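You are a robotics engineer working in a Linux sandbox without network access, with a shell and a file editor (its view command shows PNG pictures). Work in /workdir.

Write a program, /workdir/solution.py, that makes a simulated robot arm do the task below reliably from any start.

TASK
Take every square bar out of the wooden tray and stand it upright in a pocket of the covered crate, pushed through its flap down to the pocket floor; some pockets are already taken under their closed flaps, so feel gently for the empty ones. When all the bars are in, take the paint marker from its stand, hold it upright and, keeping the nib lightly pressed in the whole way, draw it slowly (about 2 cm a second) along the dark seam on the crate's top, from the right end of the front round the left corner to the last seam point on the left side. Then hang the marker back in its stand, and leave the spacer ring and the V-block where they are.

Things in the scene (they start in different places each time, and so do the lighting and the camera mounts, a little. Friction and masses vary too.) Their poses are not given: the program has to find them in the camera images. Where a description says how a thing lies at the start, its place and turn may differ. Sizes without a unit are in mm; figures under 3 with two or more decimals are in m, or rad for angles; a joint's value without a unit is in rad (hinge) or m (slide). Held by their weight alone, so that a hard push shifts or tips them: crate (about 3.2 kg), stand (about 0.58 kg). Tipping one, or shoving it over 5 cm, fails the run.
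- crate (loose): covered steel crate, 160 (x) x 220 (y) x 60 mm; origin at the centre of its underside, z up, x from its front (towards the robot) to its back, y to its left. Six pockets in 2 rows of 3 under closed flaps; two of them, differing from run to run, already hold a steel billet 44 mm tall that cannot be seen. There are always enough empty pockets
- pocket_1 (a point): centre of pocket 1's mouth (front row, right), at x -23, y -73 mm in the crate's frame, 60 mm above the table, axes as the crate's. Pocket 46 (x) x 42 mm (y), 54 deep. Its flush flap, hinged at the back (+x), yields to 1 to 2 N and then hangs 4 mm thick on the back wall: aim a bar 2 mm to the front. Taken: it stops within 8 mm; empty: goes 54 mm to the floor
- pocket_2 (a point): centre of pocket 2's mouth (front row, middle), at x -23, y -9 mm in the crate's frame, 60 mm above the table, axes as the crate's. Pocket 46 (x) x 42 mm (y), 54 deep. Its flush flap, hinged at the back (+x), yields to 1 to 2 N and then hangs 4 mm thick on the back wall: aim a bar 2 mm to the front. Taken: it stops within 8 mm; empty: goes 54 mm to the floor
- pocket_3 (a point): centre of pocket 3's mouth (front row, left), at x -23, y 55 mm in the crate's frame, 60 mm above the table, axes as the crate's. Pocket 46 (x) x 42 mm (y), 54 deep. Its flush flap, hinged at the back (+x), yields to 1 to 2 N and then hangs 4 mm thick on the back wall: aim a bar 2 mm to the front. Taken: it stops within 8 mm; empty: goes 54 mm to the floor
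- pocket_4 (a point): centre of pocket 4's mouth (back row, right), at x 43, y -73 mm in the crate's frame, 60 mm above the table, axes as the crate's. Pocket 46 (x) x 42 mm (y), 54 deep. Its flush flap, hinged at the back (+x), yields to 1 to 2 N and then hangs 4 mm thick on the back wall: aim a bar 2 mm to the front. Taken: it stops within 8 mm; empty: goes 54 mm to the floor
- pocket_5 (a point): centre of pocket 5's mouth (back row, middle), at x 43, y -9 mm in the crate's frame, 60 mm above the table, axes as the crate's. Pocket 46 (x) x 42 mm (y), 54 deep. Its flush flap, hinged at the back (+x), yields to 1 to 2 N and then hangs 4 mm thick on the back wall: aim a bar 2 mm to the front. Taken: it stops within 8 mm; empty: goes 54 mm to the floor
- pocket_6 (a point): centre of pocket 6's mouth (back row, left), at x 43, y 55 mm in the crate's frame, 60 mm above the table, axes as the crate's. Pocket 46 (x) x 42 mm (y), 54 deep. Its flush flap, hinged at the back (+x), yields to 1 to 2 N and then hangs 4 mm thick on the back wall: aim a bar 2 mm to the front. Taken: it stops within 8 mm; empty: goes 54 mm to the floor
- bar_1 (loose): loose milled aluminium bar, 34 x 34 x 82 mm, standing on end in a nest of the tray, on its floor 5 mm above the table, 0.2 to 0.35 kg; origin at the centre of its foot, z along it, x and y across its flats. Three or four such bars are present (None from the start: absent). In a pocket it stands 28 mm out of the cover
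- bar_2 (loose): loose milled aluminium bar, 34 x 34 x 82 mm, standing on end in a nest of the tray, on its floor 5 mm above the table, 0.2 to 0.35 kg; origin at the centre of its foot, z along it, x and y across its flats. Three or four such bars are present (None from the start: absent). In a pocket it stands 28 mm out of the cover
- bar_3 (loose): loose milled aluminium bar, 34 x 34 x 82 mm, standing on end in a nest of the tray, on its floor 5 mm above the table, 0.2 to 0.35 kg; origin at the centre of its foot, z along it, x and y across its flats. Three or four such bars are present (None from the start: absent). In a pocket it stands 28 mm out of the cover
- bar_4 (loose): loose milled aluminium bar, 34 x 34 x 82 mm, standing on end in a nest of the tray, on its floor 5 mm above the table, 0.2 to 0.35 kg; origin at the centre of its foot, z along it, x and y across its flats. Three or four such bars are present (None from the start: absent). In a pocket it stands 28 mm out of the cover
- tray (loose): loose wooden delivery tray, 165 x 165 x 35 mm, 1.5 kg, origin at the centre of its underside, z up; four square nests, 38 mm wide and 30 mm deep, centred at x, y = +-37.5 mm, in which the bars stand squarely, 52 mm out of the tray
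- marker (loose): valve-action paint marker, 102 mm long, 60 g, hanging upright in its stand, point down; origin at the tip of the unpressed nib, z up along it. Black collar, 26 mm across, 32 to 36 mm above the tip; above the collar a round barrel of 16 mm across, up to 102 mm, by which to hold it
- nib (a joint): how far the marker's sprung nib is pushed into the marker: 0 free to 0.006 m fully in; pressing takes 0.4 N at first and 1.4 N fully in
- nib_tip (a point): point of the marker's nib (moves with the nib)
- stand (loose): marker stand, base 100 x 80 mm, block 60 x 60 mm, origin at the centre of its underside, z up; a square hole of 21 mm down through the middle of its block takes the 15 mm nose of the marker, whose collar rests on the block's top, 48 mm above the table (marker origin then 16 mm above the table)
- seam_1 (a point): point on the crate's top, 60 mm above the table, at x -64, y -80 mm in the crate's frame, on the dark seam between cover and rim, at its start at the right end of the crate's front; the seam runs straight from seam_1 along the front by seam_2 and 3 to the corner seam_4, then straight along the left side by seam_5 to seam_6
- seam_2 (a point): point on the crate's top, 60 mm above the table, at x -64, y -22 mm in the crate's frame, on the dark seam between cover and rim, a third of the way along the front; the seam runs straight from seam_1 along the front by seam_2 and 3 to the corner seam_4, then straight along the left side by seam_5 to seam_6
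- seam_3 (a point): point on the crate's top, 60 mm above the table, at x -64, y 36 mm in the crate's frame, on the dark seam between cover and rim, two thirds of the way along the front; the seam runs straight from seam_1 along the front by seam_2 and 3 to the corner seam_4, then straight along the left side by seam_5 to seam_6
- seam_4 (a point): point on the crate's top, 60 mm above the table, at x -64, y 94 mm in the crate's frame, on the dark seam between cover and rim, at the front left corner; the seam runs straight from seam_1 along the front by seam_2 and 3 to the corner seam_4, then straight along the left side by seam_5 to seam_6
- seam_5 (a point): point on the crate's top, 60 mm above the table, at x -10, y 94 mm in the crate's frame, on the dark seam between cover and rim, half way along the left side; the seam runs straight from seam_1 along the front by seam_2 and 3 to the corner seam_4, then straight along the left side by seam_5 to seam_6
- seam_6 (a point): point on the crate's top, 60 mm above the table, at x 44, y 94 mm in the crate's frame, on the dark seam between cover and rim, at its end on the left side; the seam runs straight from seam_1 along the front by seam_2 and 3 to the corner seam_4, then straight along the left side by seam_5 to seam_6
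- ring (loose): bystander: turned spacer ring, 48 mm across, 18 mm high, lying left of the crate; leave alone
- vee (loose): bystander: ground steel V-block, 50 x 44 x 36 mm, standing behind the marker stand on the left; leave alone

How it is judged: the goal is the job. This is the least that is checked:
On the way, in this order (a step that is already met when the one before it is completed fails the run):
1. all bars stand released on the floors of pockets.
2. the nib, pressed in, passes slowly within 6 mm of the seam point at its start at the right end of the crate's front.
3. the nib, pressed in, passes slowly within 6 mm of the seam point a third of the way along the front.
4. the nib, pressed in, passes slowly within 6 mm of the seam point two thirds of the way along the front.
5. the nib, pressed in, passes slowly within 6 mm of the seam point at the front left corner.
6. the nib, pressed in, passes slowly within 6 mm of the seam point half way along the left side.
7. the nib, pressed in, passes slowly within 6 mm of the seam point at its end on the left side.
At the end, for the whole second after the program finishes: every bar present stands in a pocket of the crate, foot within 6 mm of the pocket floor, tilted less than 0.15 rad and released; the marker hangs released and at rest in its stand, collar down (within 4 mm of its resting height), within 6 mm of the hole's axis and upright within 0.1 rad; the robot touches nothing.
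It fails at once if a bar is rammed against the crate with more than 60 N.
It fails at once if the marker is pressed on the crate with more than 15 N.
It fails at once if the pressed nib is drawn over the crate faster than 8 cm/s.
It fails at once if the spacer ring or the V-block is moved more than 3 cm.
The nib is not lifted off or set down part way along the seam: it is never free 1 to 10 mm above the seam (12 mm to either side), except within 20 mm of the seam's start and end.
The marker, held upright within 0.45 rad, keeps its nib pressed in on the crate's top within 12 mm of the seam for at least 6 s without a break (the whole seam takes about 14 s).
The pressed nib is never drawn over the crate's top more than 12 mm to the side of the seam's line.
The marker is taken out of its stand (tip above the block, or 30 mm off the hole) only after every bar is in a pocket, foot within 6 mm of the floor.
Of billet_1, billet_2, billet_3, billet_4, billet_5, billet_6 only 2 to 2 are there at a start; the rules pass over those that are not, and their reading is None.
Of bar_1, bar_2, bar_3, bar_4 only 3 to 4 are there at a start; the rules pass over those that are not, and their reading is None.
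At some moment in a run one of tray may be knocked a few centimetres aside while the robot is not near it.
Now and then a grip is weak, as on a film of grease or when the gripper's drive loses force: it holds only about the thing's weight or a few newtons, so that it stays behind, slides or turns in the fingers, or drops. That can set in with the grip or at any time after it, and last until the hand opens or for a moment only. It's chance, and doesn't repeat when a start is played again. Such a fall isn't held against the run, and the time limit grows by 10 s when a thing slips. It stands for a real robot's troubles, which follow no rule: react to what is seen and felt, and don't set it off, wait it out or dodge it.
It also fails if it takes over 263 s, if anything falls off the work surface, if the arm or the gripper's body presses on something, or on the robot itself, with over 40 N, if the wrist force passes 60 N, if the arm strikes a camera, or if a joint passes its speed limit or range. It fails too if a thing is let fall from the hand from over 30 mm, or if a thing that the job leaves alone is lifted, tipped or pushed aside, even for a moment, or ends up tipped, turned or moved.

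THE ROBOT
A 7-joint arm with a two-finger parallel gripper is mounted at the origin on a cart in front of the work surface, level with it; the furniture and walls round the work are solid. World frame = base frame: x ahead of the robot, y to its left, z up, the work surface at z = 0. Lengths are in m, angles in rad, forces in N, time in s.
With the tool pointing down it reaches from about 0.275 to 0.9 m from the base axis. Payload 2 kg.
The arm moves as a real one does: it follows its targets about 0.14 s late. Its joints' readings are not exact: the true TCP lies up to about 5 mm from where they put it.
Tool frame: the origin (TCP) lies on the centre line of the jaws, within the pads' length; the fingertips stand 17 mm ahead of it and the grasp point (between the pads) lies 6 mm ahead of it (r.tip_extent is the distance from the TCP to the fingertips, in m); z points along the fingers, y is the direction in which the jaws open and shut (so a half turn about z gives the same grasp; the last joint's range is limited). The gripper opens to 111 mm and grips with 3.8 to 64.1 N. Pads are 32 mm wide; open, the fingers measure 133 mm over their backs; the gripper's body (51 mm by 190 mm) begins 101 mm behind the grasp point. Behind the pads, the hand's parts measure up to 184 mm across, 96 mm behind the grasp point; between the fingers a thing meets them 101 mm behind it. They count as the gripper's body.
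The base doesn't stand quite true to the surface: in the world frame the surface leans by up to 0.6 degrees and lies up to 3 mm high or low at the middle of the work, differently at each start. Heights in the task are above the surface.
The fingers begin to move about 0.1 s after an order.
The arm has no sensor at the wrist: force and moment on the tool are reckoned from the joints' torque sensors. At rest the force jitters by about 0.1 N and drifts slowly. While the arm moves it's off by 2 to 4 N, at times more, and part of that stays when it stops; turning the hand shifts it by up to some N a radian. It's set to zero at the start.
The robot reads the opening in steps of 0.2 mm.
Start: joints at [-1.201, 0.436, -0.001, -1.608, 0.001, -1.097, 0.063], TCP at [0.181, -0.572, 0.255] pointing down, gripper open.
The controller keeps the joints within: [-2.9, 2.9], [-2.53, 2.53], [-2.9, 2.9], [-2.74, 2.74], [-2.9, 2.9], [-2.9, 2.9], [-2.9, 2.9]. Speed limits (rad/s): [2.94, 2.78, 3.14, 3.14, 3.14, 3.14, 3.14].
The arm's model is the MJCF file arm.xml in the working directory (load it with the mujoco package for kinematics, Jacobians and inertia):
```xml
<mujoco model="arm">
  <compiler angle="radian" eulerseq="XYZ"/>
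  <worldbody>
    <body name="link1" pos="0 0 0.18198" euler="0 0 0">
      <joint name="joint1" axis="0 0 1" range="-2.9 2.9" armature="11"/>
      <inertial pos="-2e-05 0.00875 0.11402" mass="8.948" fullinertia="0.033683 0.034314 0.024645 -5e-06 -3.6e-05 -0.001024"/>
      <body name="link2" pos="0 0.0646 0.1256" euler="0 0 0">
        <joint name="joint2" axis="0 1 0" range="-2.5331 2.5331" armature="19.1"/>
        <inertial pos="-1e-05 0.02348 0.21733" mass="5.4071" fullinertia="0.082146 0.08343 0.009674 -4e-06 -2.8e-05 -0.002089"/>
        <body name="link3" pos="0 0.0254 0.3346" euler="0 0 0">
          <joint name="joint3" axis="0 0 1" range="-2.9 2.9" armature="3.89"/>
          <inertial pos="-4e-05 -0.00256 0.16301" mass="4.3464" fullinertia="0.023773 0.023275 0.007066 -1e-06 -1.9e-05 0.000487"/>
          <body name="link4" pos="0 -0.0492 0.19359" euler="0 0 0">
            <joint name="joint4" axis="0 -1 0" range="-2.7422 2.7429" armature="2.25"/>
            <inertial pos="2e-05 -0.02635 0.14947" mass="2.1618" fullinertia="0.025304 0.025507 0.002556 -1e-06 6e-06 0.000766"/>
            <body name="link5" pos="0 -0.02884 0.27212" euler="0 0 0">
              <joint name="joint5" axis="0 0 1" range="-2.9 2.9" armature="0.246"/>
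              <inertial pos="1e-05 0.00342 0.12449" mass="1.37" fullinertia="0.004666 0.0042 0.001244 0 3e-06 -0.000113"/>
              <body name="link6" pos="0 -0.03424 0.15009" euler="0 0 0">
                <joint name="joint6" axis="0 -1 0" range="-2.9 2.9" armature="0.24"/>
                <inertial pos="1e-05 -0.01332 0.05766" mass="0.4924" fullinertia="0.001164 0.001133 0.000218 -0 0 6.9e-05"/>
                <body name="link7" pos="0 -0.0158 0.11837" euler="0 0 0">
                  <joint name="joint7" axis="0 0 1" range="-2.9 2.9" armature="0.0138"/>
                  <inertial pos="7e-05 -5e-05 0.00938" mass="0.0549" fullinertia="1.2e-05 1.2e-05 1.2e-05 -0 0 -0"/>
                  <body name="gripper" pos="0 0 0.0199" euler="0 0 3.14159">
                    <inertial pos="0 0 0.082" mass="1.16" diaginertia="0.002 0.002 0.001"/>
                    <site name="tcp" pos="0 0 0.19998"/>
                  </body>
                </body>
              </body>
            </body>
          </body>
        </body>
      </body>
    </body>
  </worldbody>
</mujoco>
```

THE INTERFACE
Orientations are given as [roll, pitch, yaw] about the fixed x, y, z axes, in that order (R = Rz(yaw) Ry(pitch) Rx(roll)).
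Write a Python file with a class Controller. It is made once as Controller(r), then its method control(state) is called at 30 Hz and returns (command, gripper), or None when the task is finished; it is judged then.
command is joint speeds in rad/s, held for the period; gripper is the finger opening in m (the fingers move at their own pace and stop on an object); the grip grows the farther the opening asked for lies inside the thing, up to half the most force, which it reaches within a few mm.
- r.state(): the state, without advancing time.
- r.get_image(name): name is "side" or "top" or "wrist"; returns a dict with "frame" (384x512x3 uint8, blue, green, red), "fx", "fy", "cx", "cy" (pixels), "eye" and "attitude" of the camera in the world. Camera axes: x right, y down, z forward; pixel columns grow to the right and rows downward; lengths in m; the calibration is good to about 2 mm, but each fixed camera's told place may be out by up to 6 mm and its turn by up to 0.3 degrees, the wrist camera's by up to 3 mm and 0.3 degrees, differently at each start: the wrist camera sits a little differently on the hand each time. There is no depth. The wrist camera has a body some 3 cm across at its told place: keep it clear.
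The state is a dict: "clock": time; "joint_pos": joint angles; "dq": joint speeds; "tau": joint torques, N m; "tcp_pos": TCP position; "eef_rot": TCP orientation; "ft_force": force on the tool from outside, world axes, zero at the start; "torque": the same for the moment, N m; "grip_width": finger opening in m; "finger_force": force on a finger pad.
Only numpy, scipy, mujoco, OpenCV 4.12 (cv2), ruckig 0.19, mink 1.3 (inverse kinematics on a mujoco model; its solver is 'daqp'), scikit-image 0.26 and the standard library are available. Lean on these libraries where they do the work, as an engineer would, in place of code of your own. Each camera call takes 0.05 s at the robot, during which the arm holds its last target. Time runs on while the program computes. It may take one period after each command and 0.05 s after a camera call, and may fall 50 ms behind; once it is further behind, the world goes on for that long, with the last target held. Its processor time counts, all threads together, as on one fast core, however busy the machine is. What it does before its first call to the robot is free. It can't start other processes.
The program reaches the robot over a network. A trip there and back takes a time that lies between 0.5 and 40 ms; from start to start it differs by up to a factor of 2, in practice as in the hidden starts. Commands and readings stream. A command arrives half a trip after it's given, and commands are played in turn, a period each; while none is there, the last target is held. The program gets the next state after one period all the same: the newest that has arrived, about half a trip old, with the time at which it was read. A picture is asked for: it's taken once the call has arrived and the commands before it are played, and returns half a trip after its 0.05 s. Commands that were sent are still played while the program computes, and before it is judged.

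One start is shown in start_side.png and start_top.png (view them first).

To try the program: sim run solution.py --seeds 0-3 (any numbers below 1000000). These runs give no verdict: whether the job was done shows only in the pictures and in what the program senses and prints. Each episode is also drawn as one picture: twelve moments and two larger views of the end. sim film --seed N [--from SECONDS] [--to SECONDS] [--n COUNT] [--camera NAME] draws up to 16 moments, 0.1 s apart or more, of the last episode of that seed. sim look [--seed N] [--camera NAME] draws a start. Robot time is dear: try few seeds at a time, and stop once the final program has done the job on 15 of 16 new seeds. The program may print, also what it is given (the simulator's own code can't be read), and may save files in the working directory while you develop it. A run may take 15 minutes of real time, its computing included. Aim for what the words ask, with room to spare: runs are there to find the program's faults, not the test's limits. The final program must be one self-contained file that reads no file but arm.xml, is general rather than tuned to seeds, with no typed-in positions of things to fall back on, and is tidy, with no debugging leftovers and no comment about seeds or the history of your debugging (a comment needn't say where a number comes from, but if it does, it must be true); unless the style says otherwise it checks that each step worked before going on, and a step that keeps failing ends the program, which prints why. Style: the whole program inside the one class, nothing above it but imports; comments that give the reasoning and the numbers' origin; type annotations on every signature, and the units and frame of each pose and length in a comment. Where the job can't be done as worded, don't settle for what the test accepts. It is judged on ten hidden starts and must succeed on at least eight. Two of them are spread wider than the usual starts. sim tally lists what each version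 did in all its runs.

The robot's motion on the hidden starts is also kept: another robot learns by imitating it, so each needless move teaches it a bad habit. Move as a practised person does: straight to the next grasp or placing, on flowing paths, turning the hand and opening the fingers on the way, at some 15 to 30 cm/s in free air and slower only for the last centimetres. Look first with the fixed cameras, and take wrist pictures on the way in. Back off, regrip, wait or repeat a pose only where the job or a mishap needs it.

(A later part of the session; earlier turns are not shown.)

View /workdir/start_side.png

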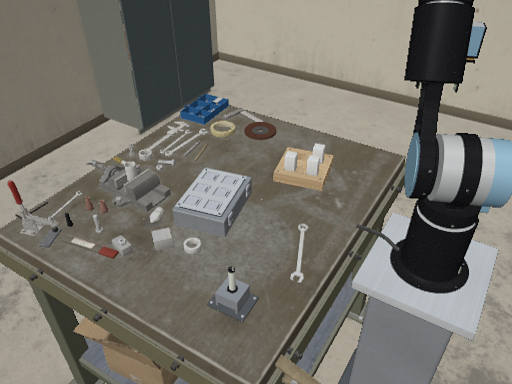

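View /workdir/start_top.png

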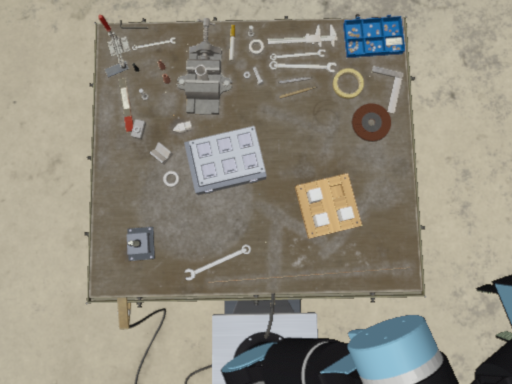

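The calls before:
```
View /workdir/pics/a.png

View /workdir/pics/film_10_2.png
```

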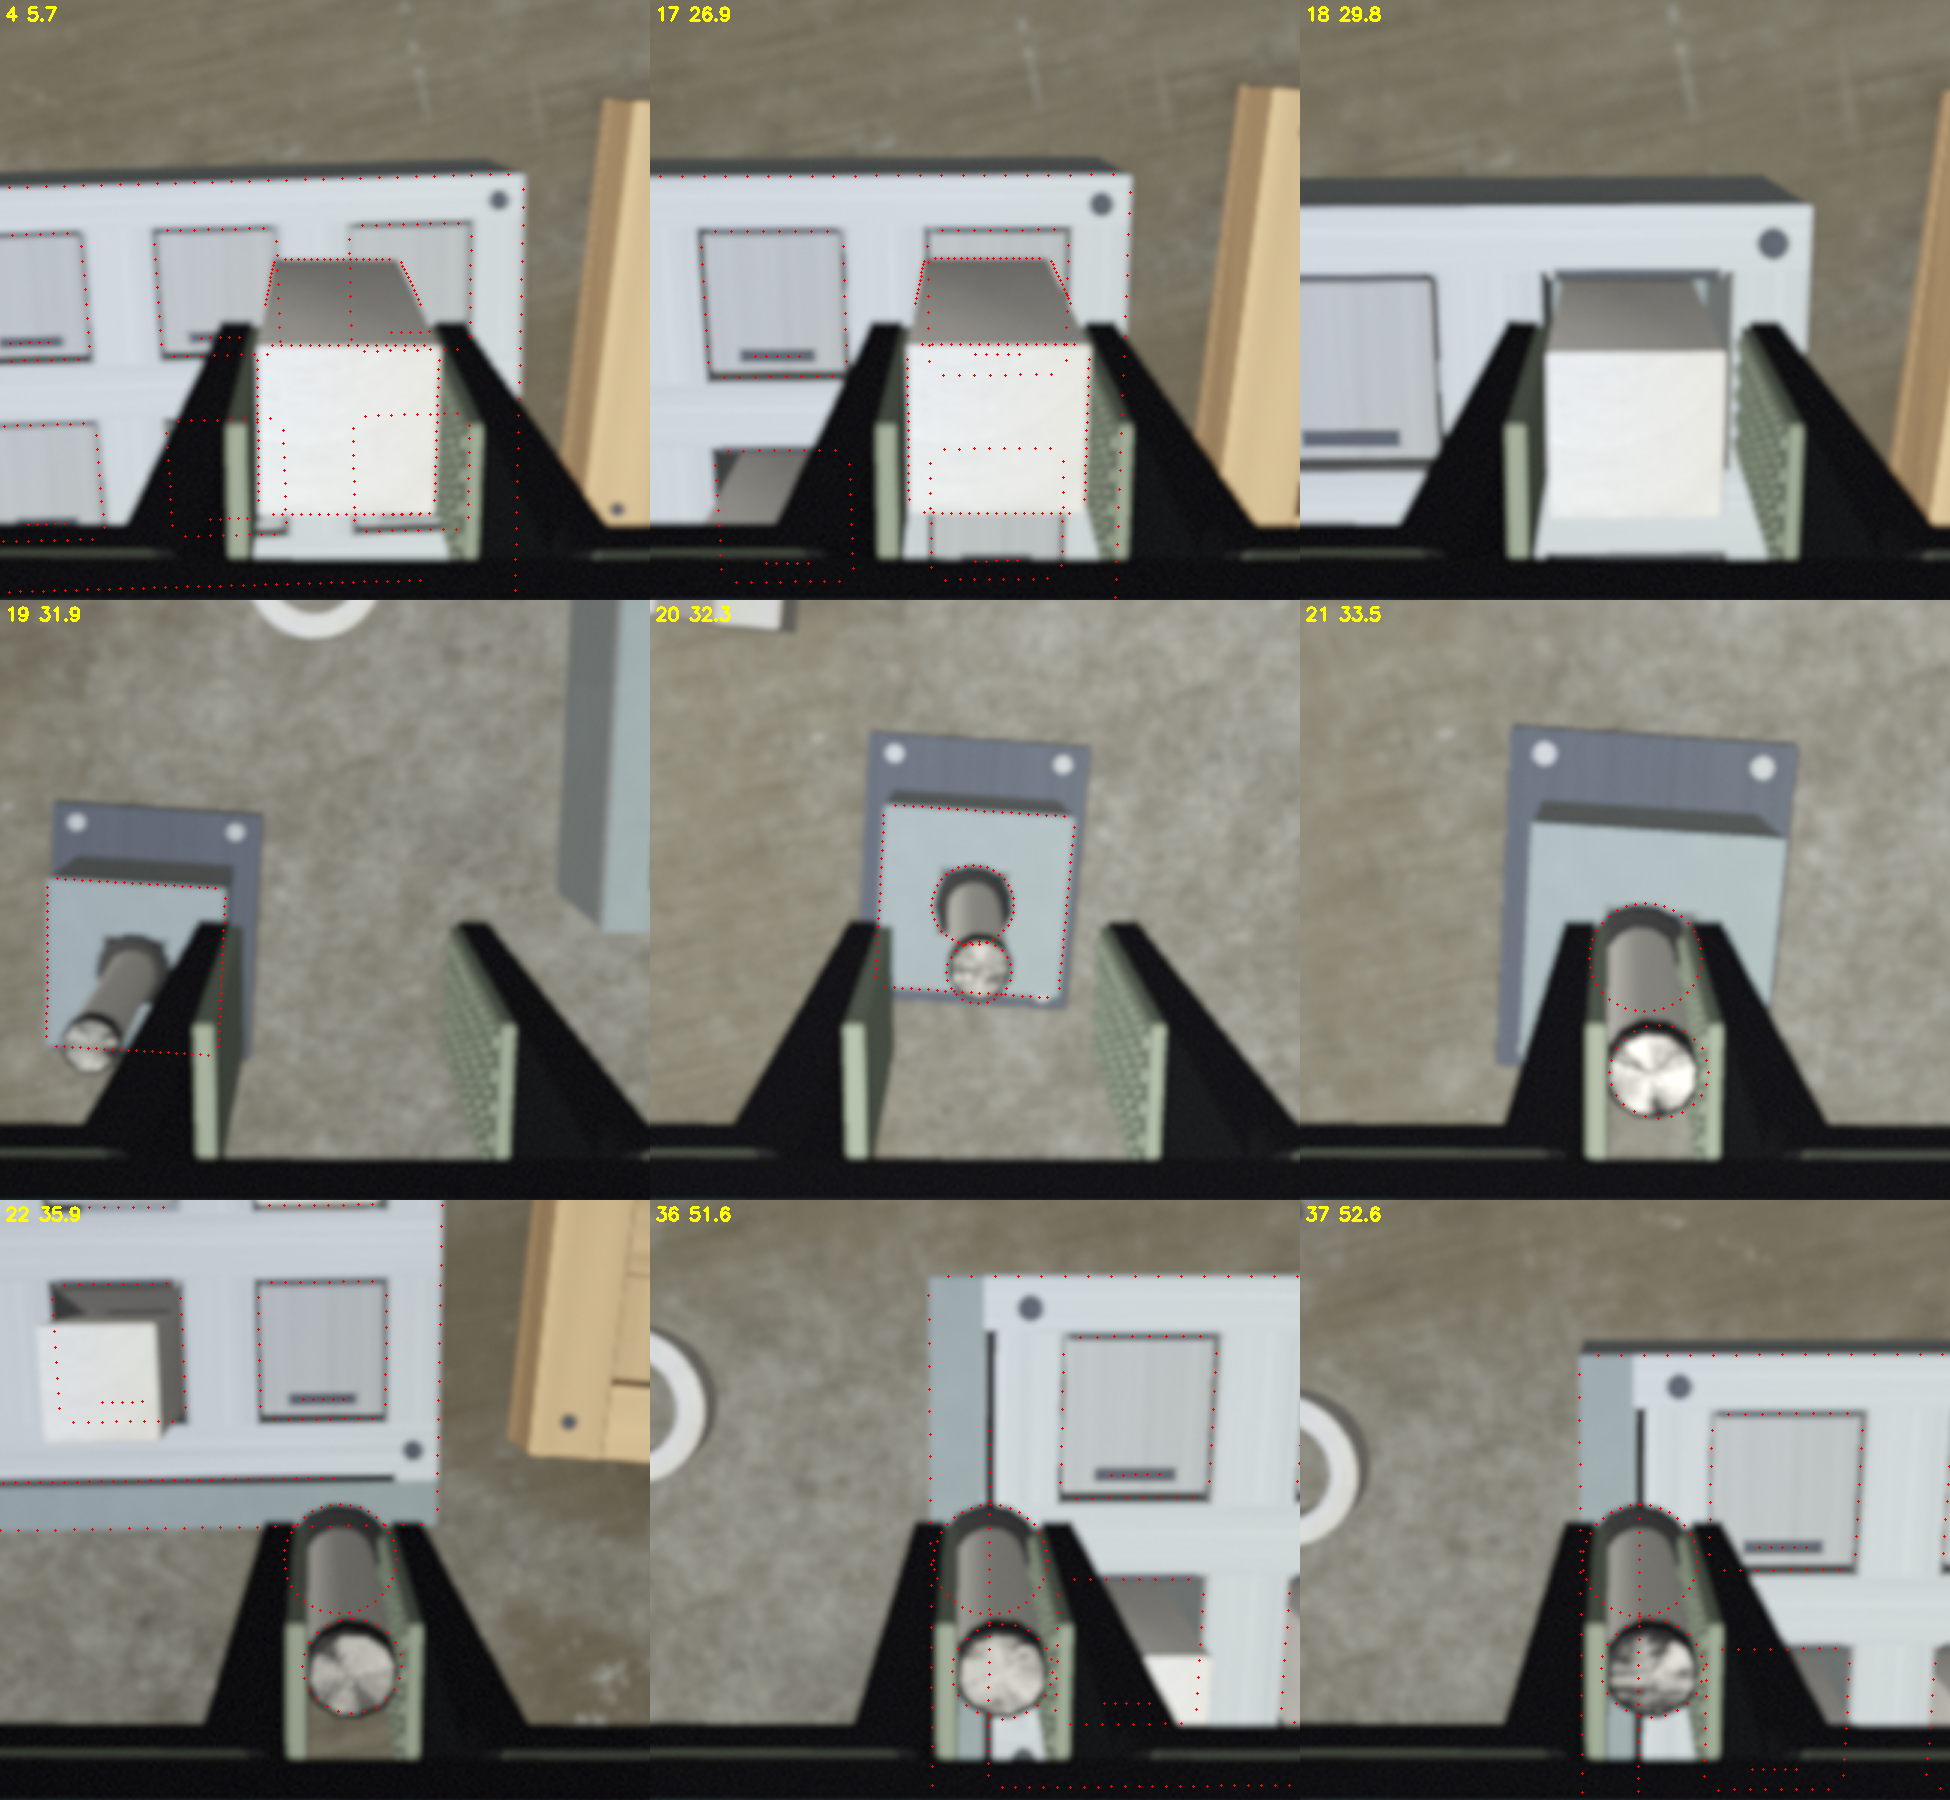

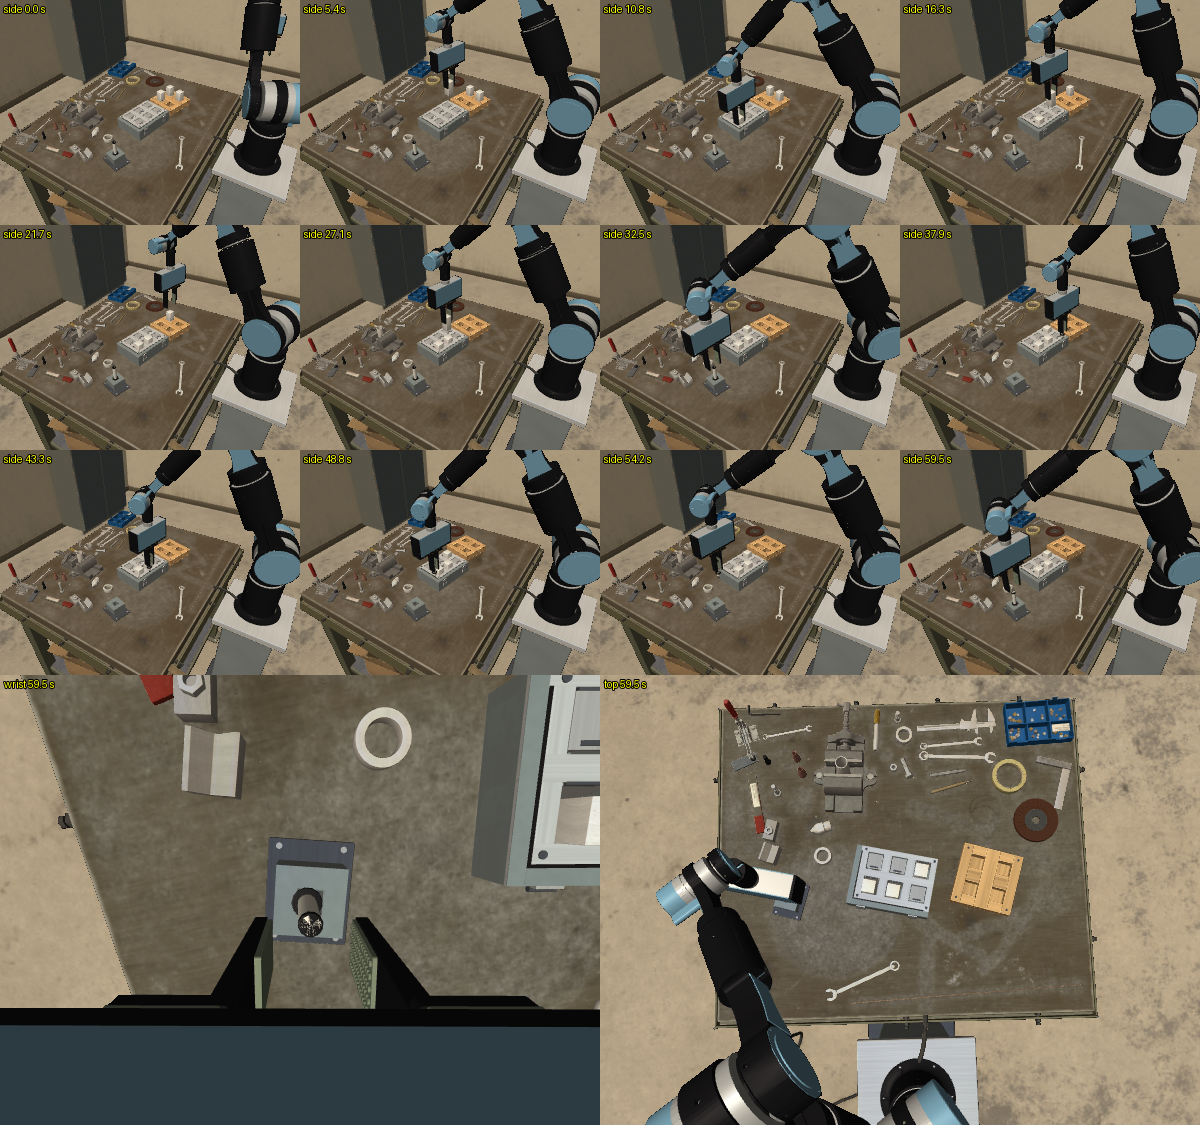

